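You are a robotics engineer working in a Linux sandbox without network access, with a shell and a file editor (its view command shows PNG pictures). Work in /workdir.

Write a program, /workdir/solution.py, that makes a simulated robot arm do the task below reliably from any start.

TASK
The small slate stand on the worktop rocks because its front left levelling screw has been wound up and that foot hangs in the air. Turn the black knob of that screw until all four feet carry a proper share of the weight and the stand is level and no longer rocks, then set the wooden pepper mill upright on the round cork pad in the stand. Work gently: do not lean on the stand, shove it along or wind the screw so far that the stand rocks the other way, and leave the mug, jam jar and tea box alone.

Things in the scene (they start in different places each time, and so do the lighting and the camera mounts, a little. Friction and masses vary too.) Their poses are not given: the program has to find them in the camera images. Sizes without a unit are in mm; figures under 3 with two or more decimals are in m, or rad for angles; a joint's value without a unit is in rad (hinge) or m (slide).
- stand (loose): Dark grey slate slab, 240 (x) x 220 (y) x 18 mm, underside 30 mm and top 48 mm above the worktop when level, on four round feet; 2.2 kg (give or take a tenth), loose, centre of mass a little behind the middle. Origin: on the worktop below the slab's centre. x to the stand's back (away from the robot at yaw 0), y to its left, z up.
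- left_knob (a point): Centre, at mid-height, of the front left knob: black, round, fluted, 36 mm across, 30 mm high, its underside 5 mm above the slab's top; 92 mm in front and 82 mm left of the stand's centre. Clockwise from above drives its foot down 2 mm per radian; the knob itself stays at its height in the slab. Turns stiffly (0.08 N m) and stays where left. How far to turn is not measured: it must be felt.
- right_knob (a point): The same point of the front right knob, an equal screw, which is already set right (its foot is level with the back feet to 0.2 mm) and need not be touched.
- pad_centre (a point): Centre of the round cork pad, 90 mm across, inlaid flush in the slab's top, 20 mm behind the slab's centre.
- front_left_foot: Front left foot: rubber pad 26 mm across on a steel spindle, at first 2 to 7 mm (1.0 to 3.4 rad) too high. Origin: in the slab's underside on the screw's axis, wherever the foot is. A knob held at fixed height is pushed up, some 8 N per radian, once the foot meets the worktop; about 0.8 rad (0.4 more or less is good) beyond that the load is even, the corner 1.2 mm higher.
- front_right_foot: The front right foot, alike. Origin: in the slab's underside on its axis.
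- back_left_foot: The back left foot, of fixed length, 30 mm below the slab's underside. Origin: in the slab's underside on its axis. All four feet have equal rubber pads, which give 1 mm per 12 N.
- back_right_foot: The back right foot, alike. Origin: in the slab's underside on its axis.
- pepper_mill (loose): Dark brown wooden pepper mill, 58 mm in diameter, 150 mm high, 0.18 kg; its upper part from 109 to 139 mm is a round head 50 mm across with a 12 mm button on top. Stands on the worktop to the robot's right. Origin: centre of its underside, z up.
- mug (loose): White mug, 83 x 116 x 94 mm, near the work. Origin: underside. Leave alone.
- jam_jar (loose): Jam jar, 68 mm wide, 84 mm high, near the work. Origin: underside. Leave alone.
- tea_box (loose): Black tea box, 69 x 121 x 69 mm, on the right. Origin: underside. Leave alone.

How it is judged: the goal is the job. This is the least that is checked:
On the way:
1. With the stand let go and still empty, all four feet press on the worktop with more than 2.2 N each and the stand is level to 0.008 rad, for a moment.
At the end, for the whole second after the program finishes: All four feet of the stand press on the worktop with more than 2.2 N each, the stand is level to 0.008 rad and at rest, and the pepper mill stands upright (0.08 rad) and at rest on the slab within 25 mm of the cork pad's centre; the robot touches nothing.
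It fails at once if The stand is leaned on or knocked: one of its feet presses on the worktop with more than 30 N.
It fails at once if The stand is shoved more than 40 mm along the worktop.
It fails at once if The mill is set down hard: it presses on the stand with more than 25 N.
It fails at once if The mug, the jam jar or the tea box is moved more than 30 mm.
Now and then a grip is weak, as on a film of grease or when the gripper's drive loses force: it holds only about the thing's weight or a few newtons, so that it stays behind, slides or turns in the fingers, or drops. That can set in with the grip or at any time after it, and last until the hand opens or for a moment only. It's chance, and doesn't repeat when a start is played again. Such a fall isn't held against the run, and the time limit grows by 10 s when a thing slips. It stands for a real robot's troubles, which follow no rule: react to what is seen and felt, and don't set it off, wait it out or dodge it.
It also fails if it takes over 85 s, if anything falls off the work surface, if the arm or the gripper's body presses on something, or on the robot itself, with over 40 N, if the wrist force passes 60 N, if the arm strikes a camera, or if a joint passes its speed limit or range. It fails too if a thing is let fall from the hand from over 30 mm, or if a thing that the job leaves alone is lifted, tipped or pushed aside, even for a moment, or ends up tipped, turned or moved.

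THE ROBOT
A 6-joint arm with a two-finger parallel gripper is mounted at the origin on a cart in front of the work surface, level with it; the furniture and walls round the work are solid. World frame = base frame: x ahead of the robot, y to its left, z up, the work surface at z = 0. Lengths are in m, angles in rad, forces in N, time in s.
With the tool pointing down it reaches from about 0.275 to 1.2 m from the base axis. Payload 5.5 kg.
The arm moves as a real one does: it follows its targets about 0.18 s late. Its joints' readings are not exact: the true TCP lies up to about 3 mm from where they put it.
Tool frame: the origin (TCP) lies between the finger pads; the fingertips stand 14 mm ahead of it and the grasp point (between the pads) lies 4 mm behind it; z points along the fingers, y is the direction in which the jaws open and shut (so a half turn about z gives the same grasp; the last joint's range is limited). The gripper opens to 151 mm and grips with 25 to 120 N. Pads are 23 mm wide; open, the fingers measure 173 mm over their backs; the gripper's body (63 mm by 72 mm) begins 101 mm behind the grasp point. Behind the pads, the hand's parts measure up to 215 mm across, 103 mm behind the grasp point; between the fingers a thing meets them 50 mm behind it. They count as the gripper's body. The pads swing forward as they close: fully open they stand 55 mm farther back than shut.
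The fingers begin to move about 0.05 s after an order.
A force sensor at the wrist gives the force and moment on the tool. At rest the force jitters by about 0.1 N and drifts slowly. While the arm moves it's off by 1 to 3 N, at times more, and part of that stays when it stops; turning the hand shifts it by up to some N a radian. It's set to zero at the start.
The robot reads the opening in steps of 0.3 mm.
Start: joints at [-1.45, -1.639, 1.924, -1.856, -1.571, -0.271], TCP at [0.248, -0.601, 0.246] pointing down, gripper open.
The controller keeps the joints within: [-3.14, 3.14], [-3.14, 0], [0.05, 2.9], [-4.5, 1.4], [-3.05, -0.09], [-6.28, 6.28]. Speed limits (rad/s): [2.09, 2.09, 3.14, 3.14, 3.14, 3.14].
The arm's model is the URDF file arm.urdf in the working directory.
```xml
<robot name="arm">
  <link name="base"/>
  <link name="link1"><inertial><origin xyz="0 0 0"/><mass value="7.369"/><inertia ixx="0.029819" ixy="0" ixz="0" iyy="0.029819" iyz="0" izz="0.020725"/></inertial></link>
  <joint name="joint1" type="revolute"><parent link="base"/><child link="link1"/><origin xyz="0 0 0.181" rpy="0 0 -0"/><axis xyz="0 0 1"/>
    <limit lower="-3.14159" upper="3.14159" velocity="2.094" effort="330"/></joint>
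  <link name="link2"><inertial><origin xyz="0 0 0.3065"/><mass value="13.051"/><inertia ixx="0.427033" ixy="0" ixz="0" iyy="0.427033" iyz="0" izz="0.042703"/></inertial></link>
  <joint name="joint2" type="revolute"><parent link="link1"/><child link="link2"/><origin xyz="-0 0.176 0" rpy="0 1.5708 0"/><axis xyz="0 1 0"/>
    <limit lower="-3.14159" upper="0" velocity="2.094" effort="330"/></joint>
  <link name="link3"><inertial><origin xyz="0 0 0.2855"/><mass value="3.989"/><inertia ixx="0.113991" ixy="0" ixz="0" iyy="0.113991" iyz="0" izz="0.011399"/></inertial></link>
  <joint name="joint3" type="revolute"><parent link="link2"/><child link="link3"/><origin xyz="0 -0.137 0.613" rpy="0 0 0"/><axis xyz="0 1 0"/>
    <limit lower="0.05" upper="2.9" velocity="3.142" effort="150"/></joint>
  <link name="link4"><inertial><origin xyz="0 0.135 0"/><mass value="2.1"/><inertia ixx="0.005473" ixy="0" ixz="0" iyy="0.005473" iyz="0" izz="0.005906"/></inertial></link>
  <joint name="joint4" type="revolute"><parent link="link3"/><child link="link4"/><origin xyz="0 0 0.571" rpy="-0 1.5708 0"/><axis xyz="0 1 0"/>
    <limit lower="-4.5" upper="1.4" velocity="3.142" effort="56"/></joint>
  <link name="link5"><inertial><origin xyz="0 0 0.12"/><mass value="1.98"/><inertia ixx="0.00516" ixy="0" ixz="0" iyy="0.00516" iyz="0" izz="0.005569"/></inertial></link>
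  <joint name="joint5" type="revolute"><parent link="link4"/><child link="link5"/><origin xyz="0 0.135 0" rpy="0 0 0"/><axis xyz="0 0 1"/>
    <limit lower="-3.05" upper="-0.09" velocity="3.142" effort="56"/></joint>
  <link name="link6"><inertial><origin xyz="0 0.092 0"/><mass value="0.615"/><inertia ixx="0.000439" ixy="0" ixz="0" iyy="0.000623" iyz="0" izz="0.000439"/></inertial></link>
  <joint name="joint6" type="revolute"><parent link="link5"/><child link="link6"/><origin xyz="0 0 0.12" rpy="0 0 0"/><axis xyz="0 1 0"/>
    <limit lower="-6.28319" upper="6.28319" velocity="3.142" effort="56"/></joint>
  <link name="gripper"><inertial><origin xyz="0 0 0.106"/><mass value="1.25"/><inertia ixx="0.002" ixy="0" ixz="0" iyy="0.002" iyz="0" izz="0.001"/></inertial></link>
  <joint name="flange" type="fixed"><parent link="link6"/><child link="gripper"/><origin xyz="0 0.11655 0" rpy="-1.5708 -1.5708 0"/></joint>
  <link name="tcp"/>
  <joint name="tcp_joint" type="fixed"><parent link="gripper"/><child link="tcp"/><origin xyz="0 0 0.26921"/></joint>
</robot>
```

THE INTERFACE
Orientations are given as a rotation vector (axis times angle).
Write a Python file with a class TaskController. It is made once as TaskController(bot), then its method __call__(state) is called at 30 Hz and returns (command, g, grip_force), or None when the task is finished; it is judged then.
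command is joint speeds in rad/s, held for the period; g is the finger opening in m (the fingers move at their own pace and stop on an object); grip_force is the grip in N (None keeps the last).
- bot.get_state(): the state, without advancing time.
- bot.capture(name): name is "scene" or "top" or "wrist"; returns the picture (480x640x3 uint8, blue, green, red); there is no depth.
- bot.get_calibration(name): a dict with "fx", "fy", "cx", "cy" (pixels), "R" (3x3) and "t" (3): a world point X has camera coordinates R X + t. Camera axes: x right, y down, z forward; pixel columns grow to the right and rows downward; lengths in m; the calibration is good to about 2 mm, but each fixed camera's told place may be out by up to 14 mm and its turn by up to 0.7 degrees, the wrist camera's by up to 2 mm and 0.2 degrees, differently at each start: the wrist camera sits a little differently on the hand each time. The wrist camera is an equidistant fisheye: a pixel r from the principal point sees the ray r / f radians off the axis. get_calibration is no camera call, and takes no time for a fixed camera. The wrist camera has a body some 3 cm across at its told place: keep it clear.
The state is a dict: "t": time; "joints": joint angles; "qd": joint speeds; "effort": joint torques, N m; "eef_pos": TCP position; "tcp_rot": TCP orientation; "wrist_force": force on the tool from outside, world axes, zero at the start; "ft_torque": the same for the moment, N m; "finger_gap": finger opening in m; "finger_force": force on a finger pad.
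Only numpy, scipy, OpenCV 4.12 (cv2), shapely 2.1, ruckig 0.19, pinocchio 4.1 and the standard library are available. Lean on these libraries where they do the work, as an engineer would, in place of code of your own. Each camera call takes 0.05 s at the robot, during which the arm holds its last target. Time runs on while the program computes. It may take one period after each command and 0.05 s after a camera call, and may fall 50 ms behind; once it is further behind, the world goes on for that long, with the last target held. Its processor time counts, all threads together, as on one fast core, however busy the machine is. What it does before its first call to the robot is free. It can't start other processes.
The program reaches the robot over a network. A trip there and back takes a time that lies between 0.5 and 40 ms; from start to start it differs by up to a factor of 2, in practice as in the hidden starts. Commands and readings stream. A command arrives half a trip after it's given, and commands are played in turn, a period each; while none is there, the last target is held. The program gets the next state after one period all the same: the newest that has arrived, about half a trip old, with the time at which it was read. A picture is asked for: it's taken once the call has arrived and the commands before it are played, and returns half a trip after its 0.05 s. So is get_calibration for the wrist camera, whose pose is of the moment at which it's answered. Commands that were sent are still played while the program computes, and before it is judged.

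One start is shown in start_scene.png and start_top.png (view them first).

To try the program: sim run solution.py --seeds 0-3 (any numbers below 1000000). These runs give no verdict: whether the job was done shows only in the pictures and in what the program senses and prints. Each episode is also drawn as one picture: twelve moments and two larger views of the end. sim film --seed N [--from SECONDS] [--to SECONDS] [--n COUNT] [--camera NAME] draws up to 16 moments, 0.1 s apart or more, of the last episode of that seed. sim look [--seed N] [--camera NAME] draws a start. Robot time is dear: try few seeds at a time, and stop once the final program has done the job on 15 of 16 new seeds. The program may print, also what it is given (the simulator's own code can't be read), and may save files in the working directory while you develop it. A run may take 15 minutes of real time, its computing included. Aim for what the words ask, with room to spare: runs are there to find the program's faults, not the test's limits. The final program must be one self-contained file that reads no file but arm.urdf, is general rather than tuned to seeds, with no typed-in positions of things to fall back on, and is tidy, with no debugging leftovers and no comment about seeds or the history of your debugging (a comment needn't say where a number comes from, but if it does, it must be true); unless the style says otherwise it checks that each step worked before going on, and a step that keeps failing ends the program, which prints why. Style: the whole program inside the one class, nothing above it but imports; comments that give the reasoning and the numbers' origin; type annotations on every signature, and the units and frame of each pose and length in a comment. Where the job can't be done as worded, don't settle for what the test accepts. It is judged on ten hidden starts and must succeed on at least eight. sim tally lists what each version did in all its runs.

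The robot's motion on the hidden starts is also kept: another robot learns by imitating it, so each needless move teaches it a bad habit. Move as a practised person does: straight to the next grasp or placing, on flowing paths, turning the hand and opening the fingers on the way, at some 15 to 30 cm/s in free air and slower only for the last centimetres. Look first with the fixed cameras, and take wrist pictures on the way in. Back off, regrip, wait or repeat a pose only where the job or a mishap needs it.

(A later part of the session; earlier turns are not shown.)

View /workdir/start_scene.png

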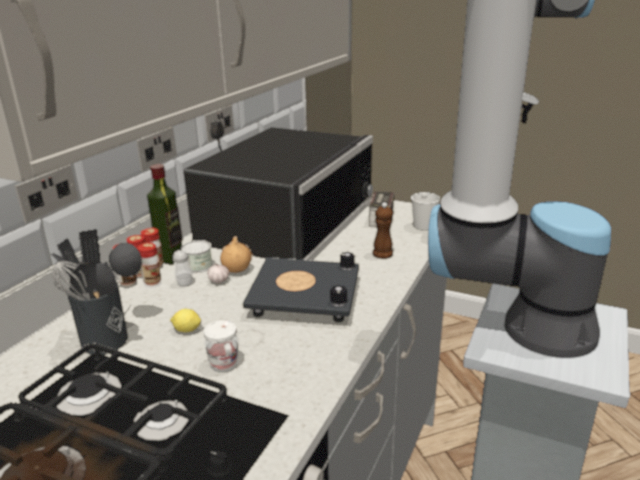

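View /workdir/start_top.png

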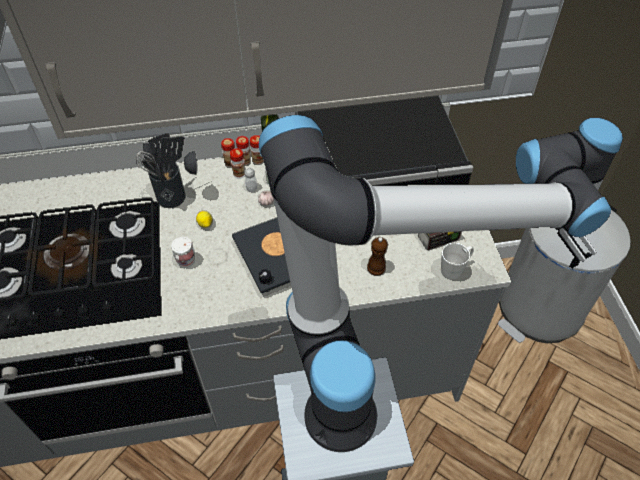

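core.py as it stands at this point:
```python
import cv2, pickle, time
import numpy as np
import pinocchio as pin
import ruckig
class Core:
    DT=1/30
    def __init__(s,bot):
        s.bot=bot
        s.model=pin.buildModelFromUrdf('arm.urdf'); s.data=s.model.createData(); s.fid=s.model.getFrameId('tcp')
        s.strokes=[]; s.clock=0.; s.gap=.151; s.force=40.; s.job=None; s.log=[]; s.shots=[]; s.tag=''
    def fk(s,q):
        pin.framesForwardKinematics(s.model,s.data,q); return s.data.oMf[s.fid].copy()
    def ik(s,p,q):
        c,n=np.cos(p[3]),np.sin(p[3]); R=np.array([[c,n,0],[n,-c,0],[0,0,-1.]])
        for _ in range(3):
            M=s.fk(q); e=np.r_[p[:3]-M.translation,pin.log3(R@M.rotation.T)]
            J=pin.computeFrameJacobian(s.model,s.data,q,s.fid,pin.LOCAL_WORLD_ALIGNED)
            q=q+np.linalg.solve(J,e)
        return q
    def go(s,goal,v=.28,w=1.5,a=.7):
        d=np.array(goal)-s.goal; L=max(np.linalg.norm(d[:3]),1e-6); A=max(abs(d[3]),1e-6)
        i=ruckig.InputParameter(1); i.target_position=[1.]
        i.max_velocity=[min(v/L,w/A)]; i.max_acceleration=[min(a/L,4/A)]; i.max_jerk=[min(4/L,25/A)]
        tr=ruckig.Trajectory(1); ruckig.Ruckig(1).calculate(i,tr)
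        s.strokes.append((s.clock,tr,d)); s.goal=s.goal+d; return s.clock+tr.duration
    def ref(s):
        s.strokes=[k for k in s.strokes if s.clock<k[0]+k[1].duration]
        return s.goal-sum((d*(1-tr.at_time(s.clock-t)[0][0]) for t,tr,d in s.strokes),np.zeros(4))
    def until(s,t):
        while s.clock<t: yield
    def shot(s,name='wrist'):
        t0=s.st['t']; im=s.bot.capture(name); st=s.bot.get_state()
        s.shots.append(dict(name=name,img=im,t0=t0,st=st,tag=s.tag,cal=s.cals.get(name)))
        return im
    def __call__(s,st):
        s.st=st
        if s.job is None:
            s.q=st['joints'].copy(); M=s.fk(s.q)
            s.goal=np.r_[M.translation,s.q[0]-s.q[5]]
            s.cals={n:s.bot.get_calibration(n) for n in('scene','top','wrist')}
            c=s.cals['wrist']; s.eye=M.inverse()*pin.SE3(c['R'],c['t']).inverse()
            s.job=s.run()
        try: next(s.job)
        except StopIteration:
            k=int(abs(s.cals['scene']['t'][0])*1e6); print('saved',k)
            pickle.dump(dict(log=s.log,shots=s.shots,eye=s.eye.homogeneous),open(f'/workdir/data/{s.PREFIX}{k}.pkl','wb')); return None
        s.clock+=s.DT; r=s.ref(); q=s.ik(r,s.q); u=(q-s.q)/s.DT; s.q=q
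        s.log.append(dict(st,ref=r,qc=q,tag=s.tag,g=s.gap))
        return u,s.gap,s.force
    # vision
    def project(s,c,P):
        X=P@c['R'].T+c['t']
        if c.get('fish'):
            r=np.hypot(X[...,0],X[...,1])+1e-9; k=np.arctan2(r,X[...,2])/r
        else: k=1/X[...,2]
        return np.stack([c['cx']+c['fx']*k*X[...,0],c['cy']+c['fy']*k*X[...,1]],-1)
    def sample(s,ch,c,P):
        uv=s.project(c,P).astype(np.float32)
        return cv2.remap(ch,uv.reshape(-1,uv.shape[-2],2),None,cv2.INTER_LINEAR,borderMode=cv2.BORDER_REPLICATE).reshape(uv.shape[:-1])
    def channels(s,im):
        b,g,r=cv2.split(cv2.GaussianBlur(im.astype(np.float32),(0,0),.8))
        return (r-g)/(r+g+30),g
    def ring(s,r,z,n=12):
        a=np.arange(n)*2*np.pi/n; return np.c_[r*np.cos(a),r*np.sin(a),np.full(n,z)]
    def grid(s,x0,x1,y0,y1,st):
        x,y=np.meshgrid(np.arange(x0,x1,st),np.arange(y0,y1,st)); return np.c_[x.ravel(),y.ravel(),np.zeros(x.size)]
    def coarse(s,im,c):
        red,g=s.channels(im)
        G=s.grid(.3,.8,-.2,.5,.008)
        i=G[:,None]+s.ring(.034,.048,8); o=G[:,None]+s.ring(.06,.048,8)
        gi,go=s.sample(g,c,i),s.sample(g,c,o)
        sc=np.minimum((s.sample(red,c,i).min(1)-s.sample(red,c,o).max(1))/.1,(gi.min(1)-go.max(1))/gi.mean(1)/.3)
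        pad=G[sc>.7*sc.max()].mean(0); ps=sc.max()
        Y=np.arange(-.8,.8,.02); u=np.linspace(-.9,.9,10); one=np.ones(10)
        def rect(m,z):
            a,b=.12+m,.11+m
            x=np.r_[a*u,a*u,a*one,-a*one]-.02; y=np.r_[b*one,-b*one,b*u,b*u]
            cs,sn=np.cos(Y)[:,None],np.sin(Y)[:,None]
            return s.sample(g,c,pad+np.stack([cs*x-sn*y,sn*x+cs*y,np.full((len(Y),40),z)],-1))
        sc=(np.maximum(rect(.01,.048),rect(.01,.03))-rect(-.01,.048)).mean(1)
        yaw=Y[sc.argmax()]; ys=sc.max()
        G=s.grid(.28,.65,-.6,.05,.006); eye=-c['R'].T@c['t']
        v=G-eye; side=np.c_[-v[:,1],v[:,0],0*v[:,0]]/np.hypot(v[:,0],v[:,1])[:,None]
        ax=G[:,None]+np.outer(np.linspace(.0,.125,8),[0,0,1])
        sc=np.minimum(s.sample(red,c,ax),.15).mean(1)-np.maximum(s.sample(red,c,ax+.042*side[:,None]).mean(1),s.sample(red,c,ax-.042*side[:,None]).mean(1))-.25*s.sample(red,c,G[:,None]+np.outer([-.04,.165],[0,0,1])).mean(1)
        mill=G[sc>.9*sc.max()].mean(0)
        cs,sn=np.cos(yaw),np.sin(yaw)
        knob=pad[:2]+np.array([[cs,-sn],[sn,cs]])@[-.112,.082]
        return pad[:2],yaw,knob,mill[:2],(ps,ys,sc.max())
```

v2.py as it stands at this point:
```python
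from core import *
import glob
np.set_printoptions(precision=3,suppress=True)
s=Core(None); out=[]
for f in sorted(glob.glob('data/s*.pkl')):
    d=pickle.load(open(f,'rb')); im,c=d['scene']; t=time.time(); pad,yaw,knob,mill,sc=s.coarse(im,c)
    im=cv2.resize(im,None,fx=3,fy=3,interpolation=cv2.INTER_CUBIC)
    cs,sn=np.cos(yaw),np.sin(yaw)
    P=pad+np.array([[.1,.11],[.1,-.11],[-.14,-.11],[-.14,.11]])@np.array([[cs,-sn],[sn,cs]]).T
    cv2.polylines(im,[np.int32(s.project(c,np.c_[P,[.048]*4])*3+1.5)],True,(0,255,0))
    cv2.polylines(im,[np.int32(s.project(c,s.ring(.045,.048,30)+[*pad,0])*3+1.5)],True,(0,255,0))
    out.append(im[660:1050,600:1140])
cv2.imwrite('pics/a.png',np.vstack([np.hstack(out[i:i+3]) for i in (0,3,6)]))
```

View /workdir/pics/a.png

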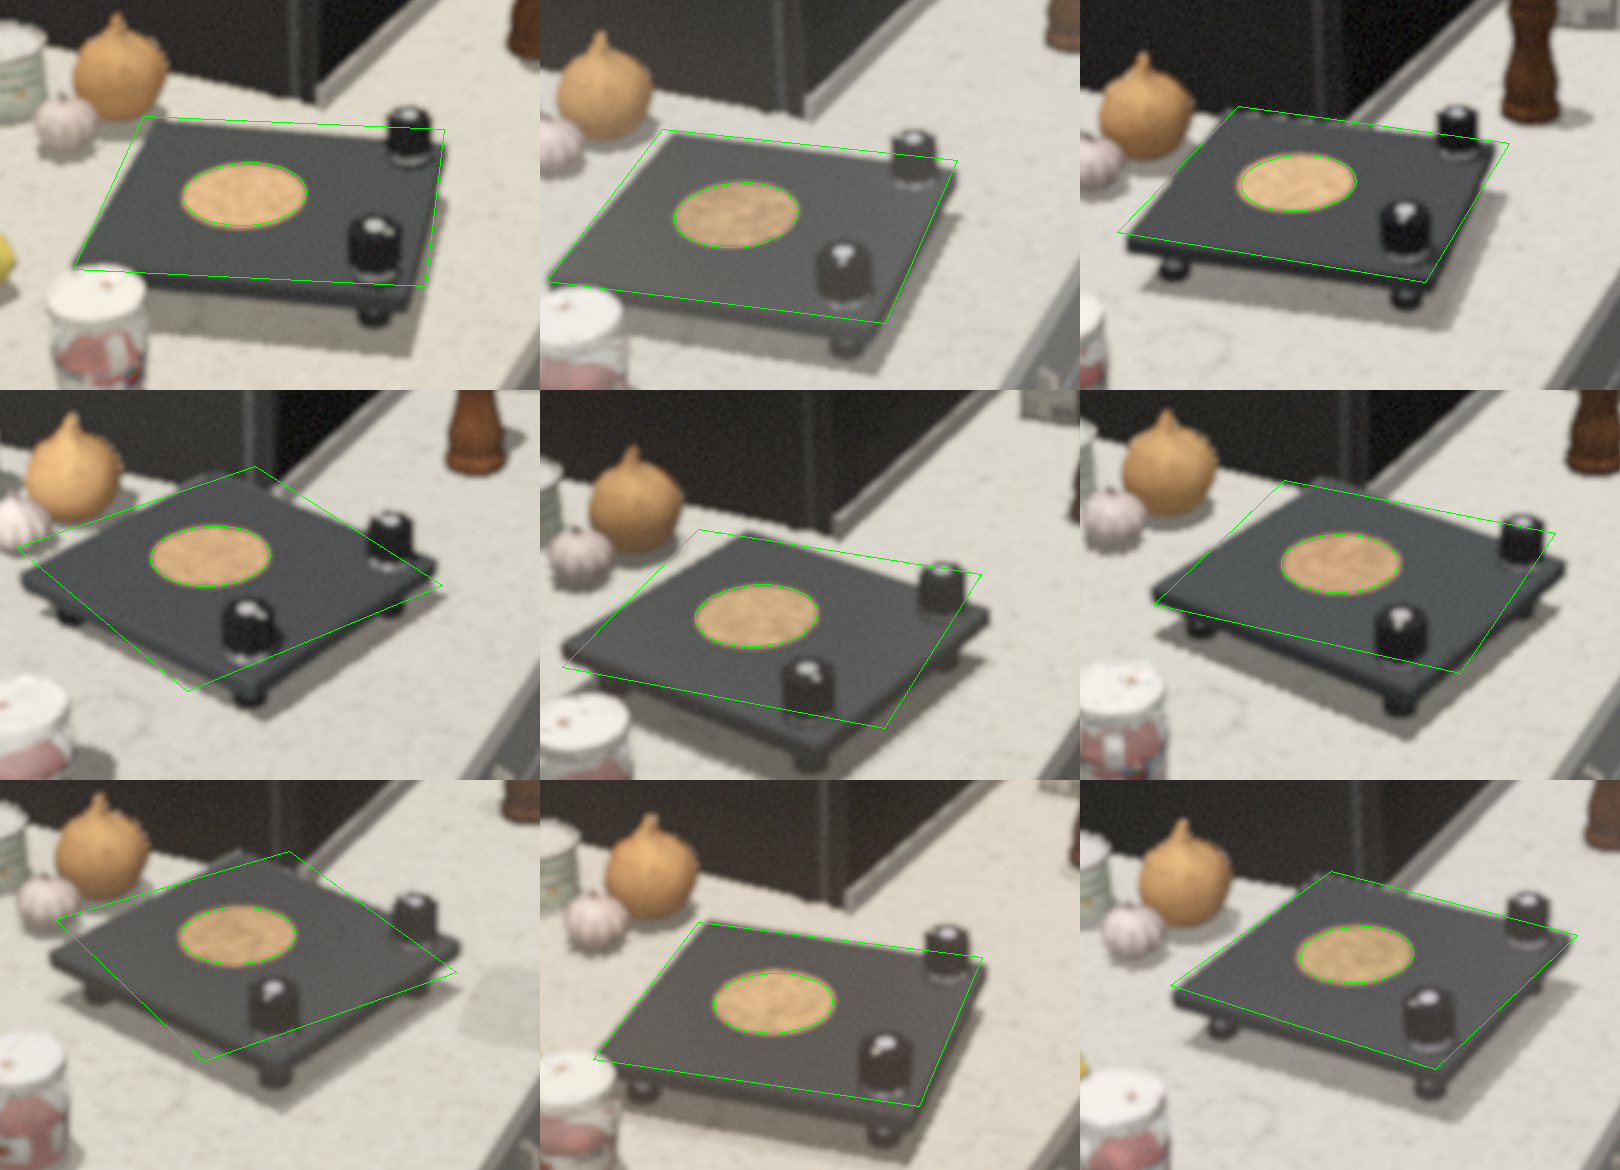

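```bash
cd /workdir; python - <<'E'
t=open('core.py').read()
t=t.replace("""        def rect(m,z):""","""        slate=np.median(s.sample(g,c,(pad+s.ring(.065,.048))[None])); g=np.clip((g/slate-1.1)/.3,0,1)
        def rect(m,z):""")
t=t.replace("sc=(np.maximum(rect(.01,.048),rect(.01,.03))-rect(-.01,.048)).mean(1)","sc=(np.maximum(rect(.012,.048),rect(.012,.03))-np.maximum(rect(-.008,.048),rect(-.008,.03))).mean(1)")
t=t.replace("yaw=Y[sc.argmax()]; ys=sc.max()","yaw=Y[sc>sc.max()-.03].mean(); ys=sc.max()")
open('core.py','w').write(t)
E
python v2.py
```

View /workdir/pics/a.png

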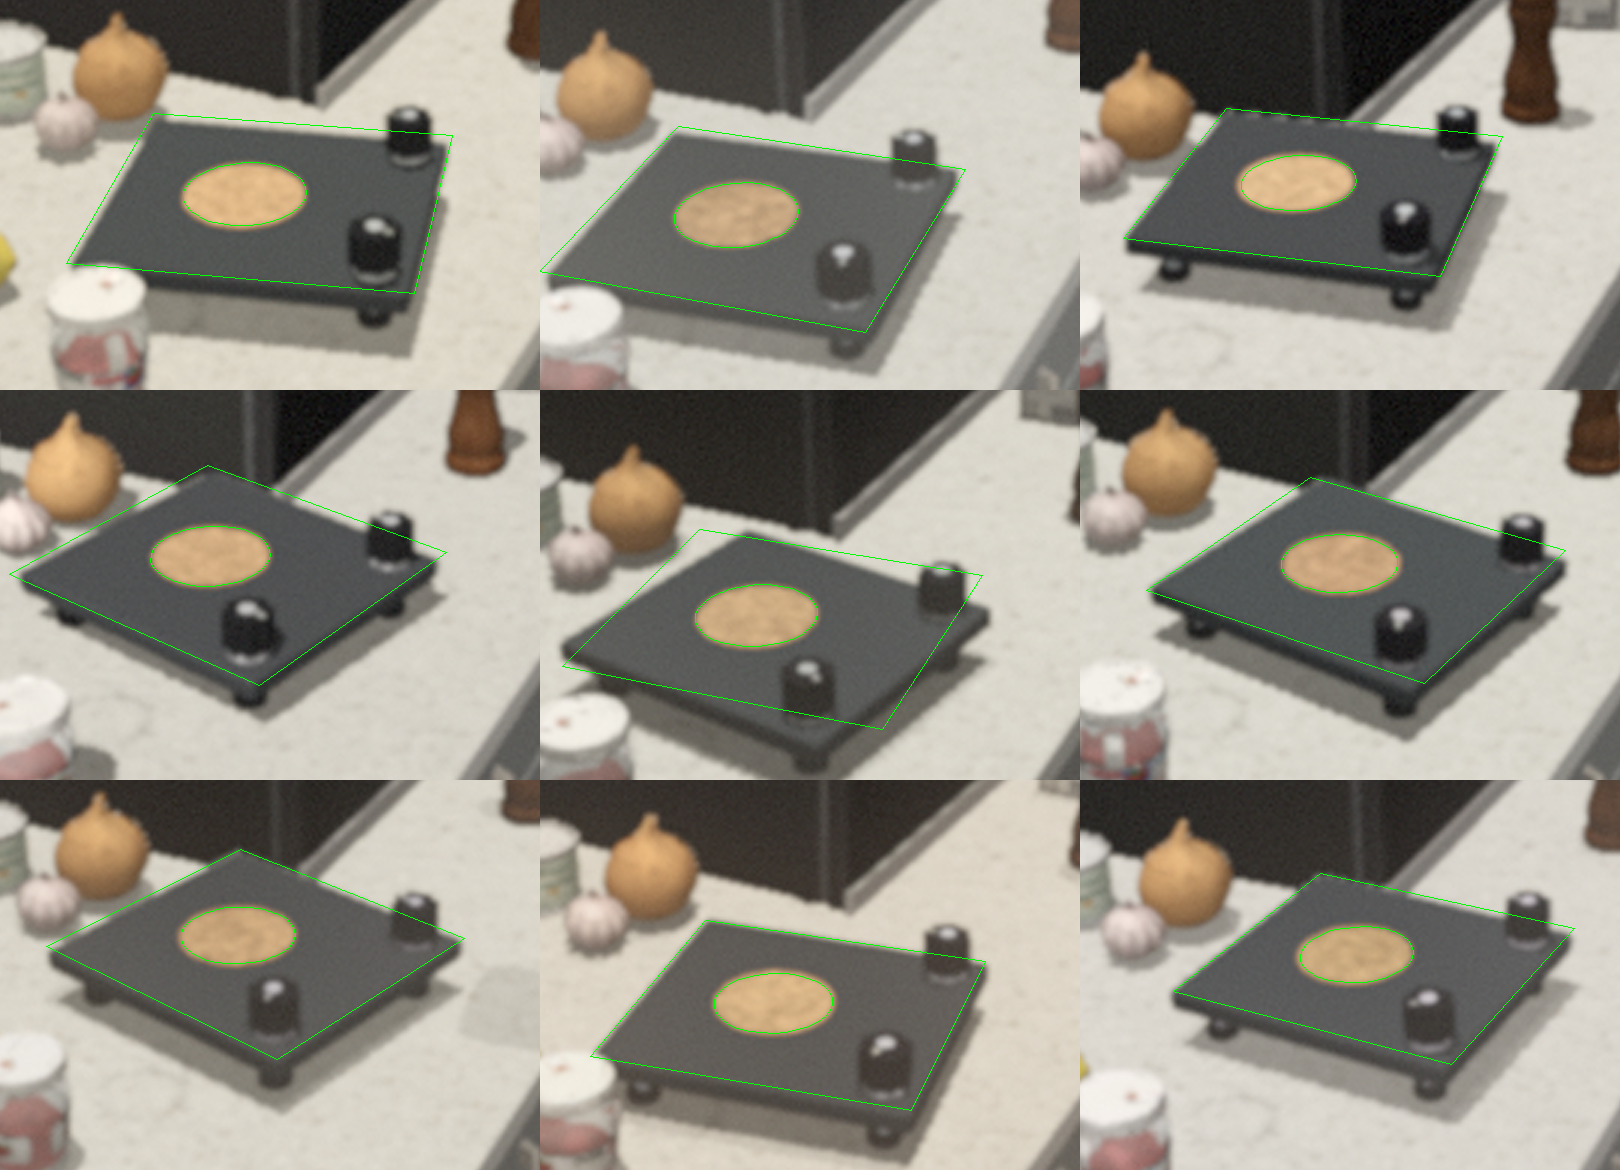

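```bash
cd /workdir; python - <<'E'
t=open('core.py').read()
t=t.replace("g=np.clip((g/slate-1.1)/.3,0,1)","g0=g/slate; g=np.clip((g/slate-1.25)/.3,0,1)")
t=t.replace("yaw=Y[sc>sc.max()-.03].mean(); ys=sc.max()","""cs,sn=np.cos(Y)[:,None],np.sin(Y)[:,None]; x=np.full(2,-.112); y=np.array([.082,-.082])
        K=lambda z: s.sample(g0,c,pad+np.stack([cs*x-sn*y,sn*x+cs*y,np.full((len(Y),2),z)],-1))
        s.dbg=(sc,np.clip(1-K(.058),0,1).mean(1))
        yaw=Y[sc.argmax()]; ys=sc.max()""")
open('core.py','w').write(t)
t=open('v2.py').read()
t=t.replace("    im=cv2.resize","    print(yaw);print(np.int32(s.dbg[0][::2]*100));print(np.int32(s.dbg[1][::2]*100))\n    im=cv2.resize").replace("precision=3,","precision=3,linewidth=200,")
open('v2.py','w').write(t)
E
python v2.py
```

```text
0.2800000000000009
[22 22 21 21 21 24 23 24 22 25 32 30 28 29 29 27 29 30 30 29 32 37 39 46 53 50 54 63 58 56 49 48 44 45 43 37 30 28 27 25]
[30 19 17 17 17 18 19 21 21 21 18 14 12  9  7  4  2  1  2  5  8  5 12 39 61 64 65 65 64 63 59 48 23  1  0  0  1  1  3  4]
0.10000000000000075
[23 24 27 31 29 29 29 28 30 31 32 32 31 36 38 41 43 47 46 52 56 57 61 59 56 58 57 51 47 43 43 40 33 30 26 26 26 30 29 27]
[ 1  2  2  4  5  5  6  7  7  6  4  2  0  0  0  0  0  0  0  7 23 27 28 29 28 28 27 18 11  2  0  0  0  0  0  0  0  0  0  0]
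0.18000000000000083
[19 19 17 20 17 16 20 21 18 19 20 23 24 22 28 28 31 33 36 42 48 55 59 63 64 64 56 57 53 42 41 43 38 33 29 27 18 14 12 14]
[22 22 23 23 26 28 29 29 27 24 19 14 10  6  3  2  5  8  6  6 26 56 71 74 75 77 75 68 50 37 23  0  0  0  1  2  5  6  7  7]
-0.1799999999999995
[24 22 27 29 27 27 29 32 39 39 40 39 40 48 49 54 51 42 42 41 35 35 31 32 26 26 22 24 23 24 24 21 18 15 15 18 20 22 23 20]
[ 3  5  5  3  0  0  0  0  0  0  2 36 55 58 58 60 58 59 45 13  0  0  0  0  0  0  0  0  0  0  0  0  0  0  0  0  0  0  0  0]
0.10000000000000075
[25 28 32 34 35 33 35 33 35 38 39 33 27 25 21 19 18 24 32 36 38 44 47 47 38 35 33 28 26 23 21 18 23 27 27 32 32 28 26 27]
[15 15 14 13 10  6  2  0  0  2  2  5 15 35 41 41 41 41 41 30 15  8  0  0  0  0  0  0  0  0  0  0  0  0  0  0  0  0  0  0]
0.08000000000000074
[24 22 21 25 26 28 30 29 37 37 36 36 36 41 40 42 42 42 41 40 41 43 46 39 37 37 33 29 26 25 25 25 22 24 22 20 20 23 22 20]
[21 19 18 14 10  5  2  1  0  0  0  0  6 27 59 67 67 66 67 66 60 37 24 18  6  0  0  0  0  0  0  0  0  0  0  0  0  0  0  0]
-0.2799999999999996
[23 22 28 32 27 32 37 38 39 40 43 46 48 49 47 49 46 43 43 39 35 36 36 31 31 29 23 19 17 17 19 20 23 19 24 25 20 21 23 18]
[ 8  6  3  0  0  0  0  0  0  0  7 27 33 33 33 34 33 25 13  9  1  0  0  0  0  0  0  0  0  0  0  0  0  0  0  0  0  0  0  0]
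0.1600000000000008
[29 27 26 24 25 26 27 25 26 26 26 28 29 31 34 35 37 39 41 40 44 48 51 64 71 71 67 63 59 49 45 46 37 30 30 28 25 25 22 20]
[10  9 10  9 10  9  9  8  7  5  4  2  0  0  0  0  0  0  0  0  0 19 31 32 33 33 33 33 32 18  3  0  0  0  0  0  0  0  0  0]
-0.09999999999999942
[17 18 17 21 22 23 26 24 23 28 32 31 35 37 45 55 64 70 72 66 65 61 57 54 48 46 41 38 32 30 25 23 21 18 19 17 16 11 11 18]
[ 9  9  9  6  4  2  0  0  0  0  0  0  0  0  1 22 32 32 32 32 32 31 20 14 11  8  0  0  0  0  0  0  0  0  0  0  0  0  0  0]
-0.09999999999999942
[22 25 25 26 26 26 27 29 31 35 39 39 39 40 48 53 59 68 66 62 57 54 51 52 52 46 41 39 32 29 26 24 24 23 24 24 23 21 19 18]
[27 26 23 18 13  8  3  1  0  2  5  5  5 29 66 75 78 79 78 79 59 39 32 23 15 10  0  0  0  0  0  0  0  0  0  0  0  0  0  0]
```

```bash
cd /workdir; python - <<'E'
t=open('core.py').read()
t=t.replace("yaw=Y[sc.argmax()]; ys=sc.max()","sc=sc*np.clip(1-K(.058),0,1).min(1); yaw=Y[sc>.6*sc.max()].mean(); ys=sc.max()")
open('core.py','w').write(t)
E
python v2.py | grep -v '\['
(cat core.py; cat <<'E'
class TaskController(Core):
    PREFIX='f'
    def run(s):
        pad,yaw,knob,mill,sc=s.coarse(s.shot('scene'),s.cals['scene']); print(pad,yaw,knob,mill)
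        s.gap=.07
        t=s.go([*knob,.2,0]); t0=s.clock
        s.tag='fly'
        for k in (1.3,2.0,2.6,3.2):
            yield from s.until(t0+k); s.shot()
        yield from s.until(t+.6); s.tag='hi'; s.shot()
        t=s.go([*knob,.125,0],v=.1)
        yield from s.until(s.clock+.5); s.tag='desc'; s.shot()
        yield from s.until(t+.6); s.tag='lo'; s.shot()
        t=s.go([*knob,.125,-2.5],w=.8); s.tag='turn'
        yield from s.until(t+.6); s.tag='lo2'; s.shot()
        s.go([*knob,.24,-2.5]); yield from s.until(s.clock+.4)
        s.gap=.085
        t=s.go([*mill,.24,-np.pi]); s.tag='tomill'
        yield from s.until(t-.6); s.shot()
        yield from s.until(t+.5); s.tag='mill'; s.shot()
        t=s.go([*mill,.19,-np.pi]); yield from s.until(t+.5); s.shot()
E
) > probe1.py; sim run probe1.py --seeds 1,5
```

```text
0.2800000000000009
0.13000000000000078
0.17000000000000082
-0.20999999999999952
-0.14499999999999946
-0.11999999999999944
-0.24999999999999956
0.21000000000000085
-0.05999999999999939
-0.11999999999999944
seed 1: ran (16.44 s)
  peaks (forces smoothed over 0.04 s; joint_speed as a share of its limit): {'wrist_N': 1.95, 'joint_speed': 0.38}
  printed:
    [0.564 0.196] 0.2800000000000009 [0.43370063 0.24385471] [ 0.48644444 -0.212     ]
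    saved 506276
seed 5: ran (16.83 s)
  peaks (forces smoothed over 0.04 s; joint_speed as a share of its limit): {'wrist_N': 1.94, 'joint_speed': 0.35}
  printed:
    [0.592 0.152] -0.11999999999999944 [0.49062183 0.24681808] [ 0.47533333 -0.3156    ]
    saved 507413
seed 1 drawn, picture: /workdir/pics/film_12_1.png
seed 5 drawn, picture: /workdir/pics/film_12_5.png
2 run
```

```bash
cd /workdir; python -c "
import pickle,cv2,numpy as np
for n,k in enumerate((506276,507413)):
    d=pickle.load(open(f'data/f{k}.pkl','rb')); S=d['shots'][1:]
    print([(s['tag'],round(s['t0'],3),round(s['st']['t'],3)) for s in S])
    I=[s['img'] for s in S]+[S[0]['img']*0]
    cv2.imwrite(f'pics/a{n}.png',np.vstack([np.hstack(I[i:i+3]) for i in (0,3,6,9)]))
"; python -c "import matplotlib; print(matplotlib.__version__)"
```

View /workdir/pics/a0.png

View /workdir/pics/film_12_5.png

```text
[('fly', 1.358, 1.408), ('fly', 2.108, 2.158), ('fly', 2.758, 2.817), ('fly', 3.45, 3.5), ('hi', 4.567, 4.625), ('desc', 5.158, 5.208), ('lo', 6.342, 6.392), ('lo2', 10.492, 10.55), ('tomill', 12.617, 12.667), ('mill', 13.767, 13.817), ('mill', 15.083, 15.142)]
[('fly', 1.358, 1.408), ('fly', 2.108, 2.158), ('fly', 2.758, 2.808), ('fly', 3.442, 3.5), ('hi', 4.6, 4.65), ('desc', 5.183, 5.233), ('lo', 6.367, 6.417), ('lo2', 10.517, 10.575), ('tomill', 13.008, 13.058), ('mill', 14.158, 14.208), ('mill', 15.475, 15.533)]
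Traceback (most recent call last):
  File "<string>", line 1, in <module>
    import matplotlib; print(matplotlib.__version__)
    ^^^^^^^^^^^^^^^^^
ModuleNotFoundError: No module named 'matplotlib'
```

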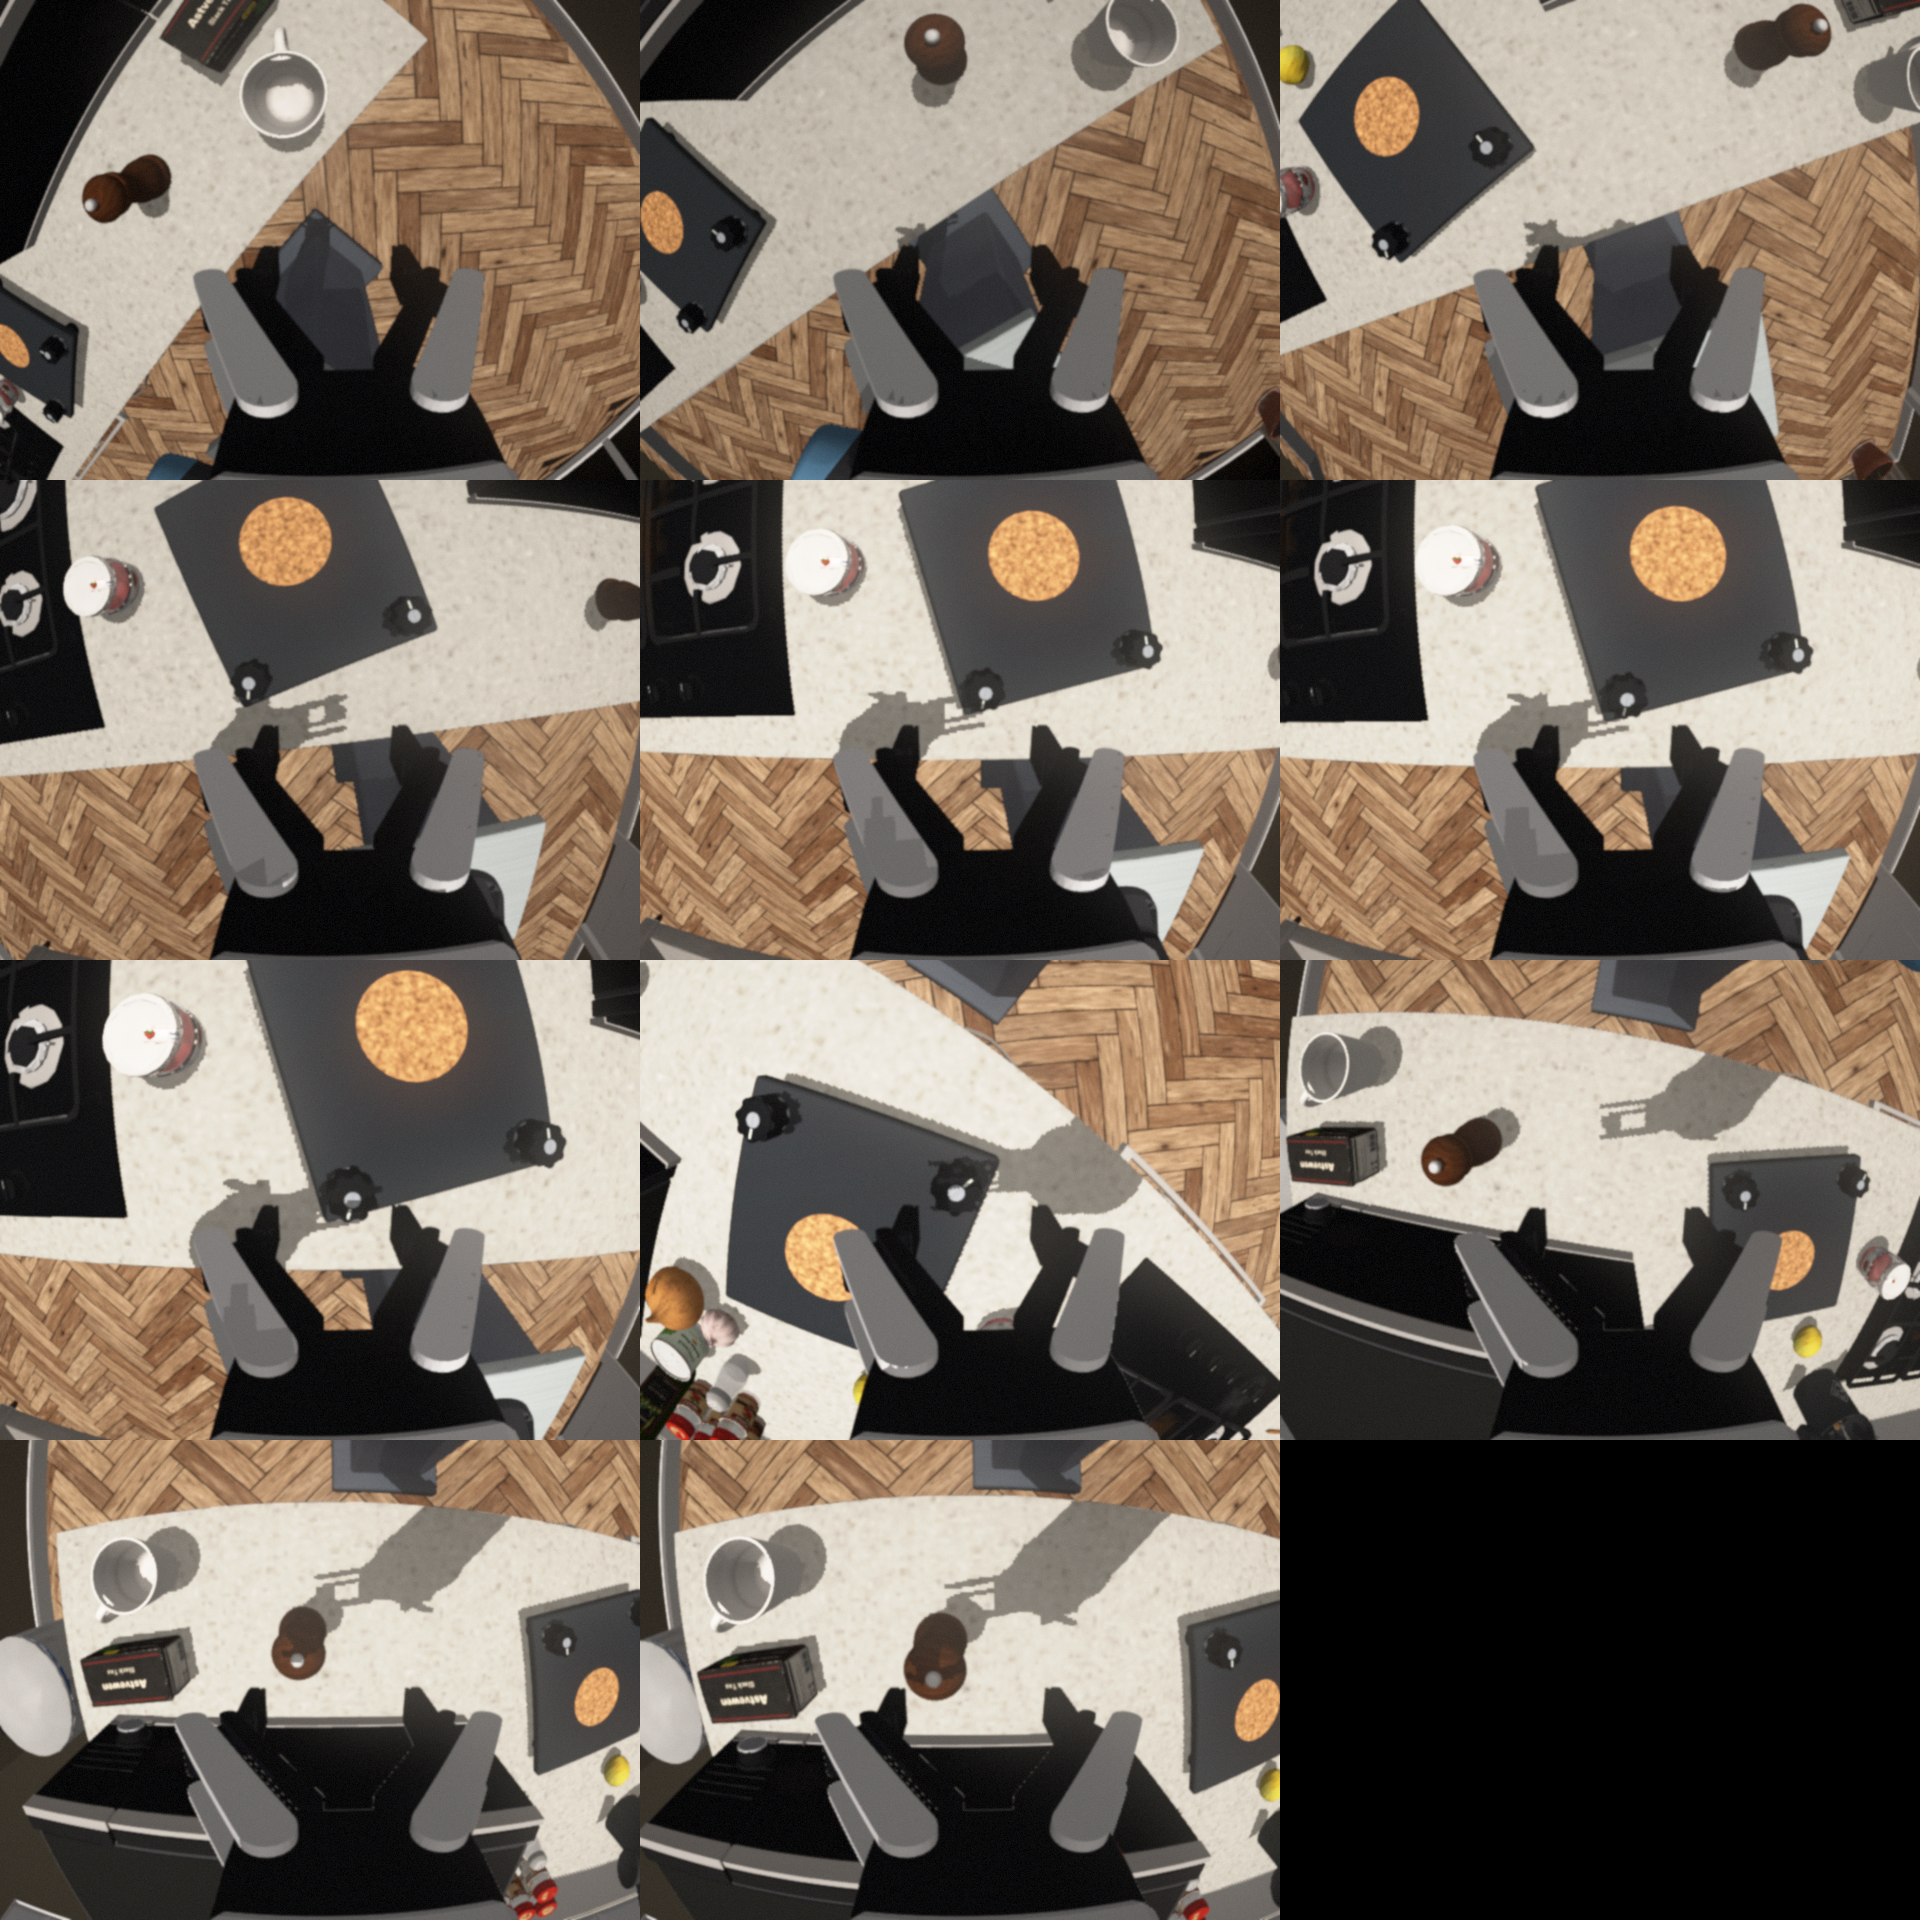

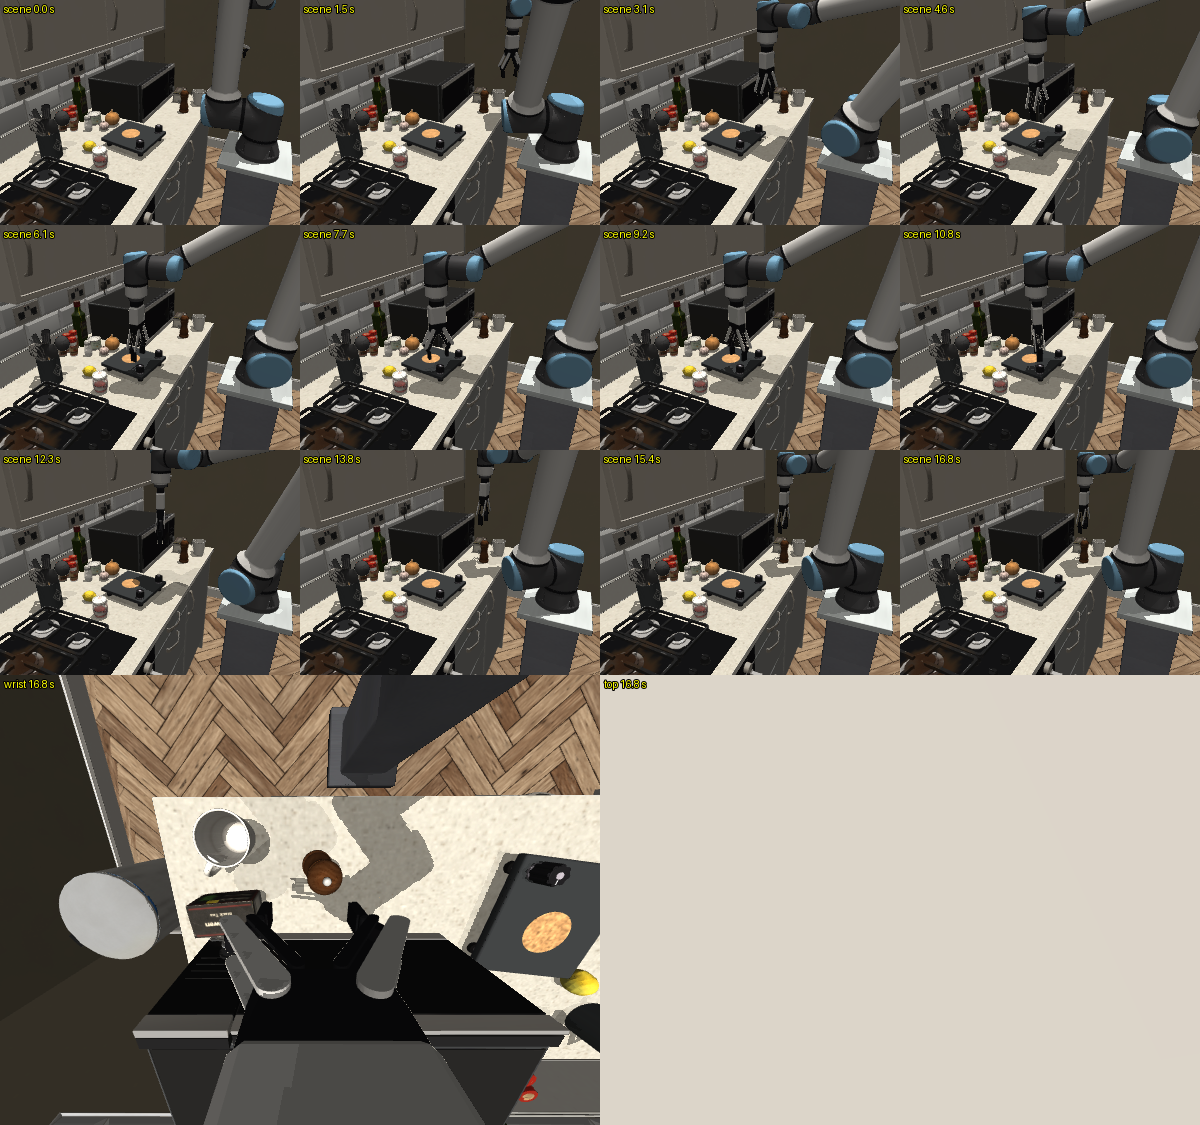

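```bash
cd /workdir; cat > plot.py <<'E'
import cv2,numpy as np
COL=[(0,0,220),(0,150,0),(220,0,0),(0,0,0),(200,0,200),(0,160,200)]
def panel(x,Y,title,W=900,H=230):
    Y=np.asarray(Y,float).reshape(len(x),-1); x=np.asarray(x); im=np.full((H,W,3),255,np.uint8)
    lo,hi=Y.min(),Y.max()+1e-9; x0,x1=x.min(),x.max()+1e-9
    X=lambda v:50+(v-x0)/(x1-x0)*(W-60); YY=lambda v:H-20-(v-lo)/(hi-lo)*(H-35)
    def ticks(a,b,n):
        s=10**np.floor(np.log10((b-a)/n)); s*=[m for m in(1,2,5,10) if (b-a)/(s*m)<=n][0]; return np.arange(np.ceil(a/s)*s,b,s)
    for v in ticks(lo,hi,8): cv2.line(im,(50,int(YY(v))),(W,int(YY(v))),(220,)*3); cv2.putText(im,'%.4g'%round(v,6),(2,int(YY(v))+4),0,.38,(0,0,0))
    for v in ticks(x0,x1,20): cv2.line(im,(int(X(v)),0),(int(X(v)),H-20),(220,)*3); cv2.putText(im,'%.3g'%round(v,6),(int(X(v))-8,H-6),0,.38,(0,0,0))
    for i in range(Y.shape[1]): cv2.polylines(im,[np.int32(np.c_[X(x),YY(Y[:,i])])],False,COL[i],1,cv2.LINE_AA)
    cv2.putText(im,title,(60,12),0,.45,(0,0,0)); return im
def arr(L,k): return np.array([l[k] for l in L])
E
python -c "
import pickle;from plot import *
C=[];Z=[]
for k in (506276,507413):
    d=pickle.load(open(f'data/f{k}.pkl','rb')); L=d['log']; t=arr(L,'t')
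    C.append(np.vstack([panel(t,arr(L,'wrist_force'),'F'),panel(t,arr(L,'ft_torque'),'T'),panel(t,arr(L,'qd'),'qd'),panel(t,np.clip(arr(L,'eef_pos')-arr(L,'ref')[:,:3],-.001,.001)*1e3,'err mm'),panel(t,arr(L,'finger_gap'),'gap')]))
    Z+=[cv2.resize(d['shots'][i]['img'][170:290,270:410],None,fx=4,fy=4,interpolation=cv2.INTER_CUBIC) for i in (5,7,8)]
cv2.imwrite('pics/a.png',np.hstack(C));cv2.imwrite('pics/b.png',np.vstack([np.hstack(Z[:3]),np.hstack(Z[3:])]))
"
```

View /workdir/pics/a.png

View /workdir/pics/b.png

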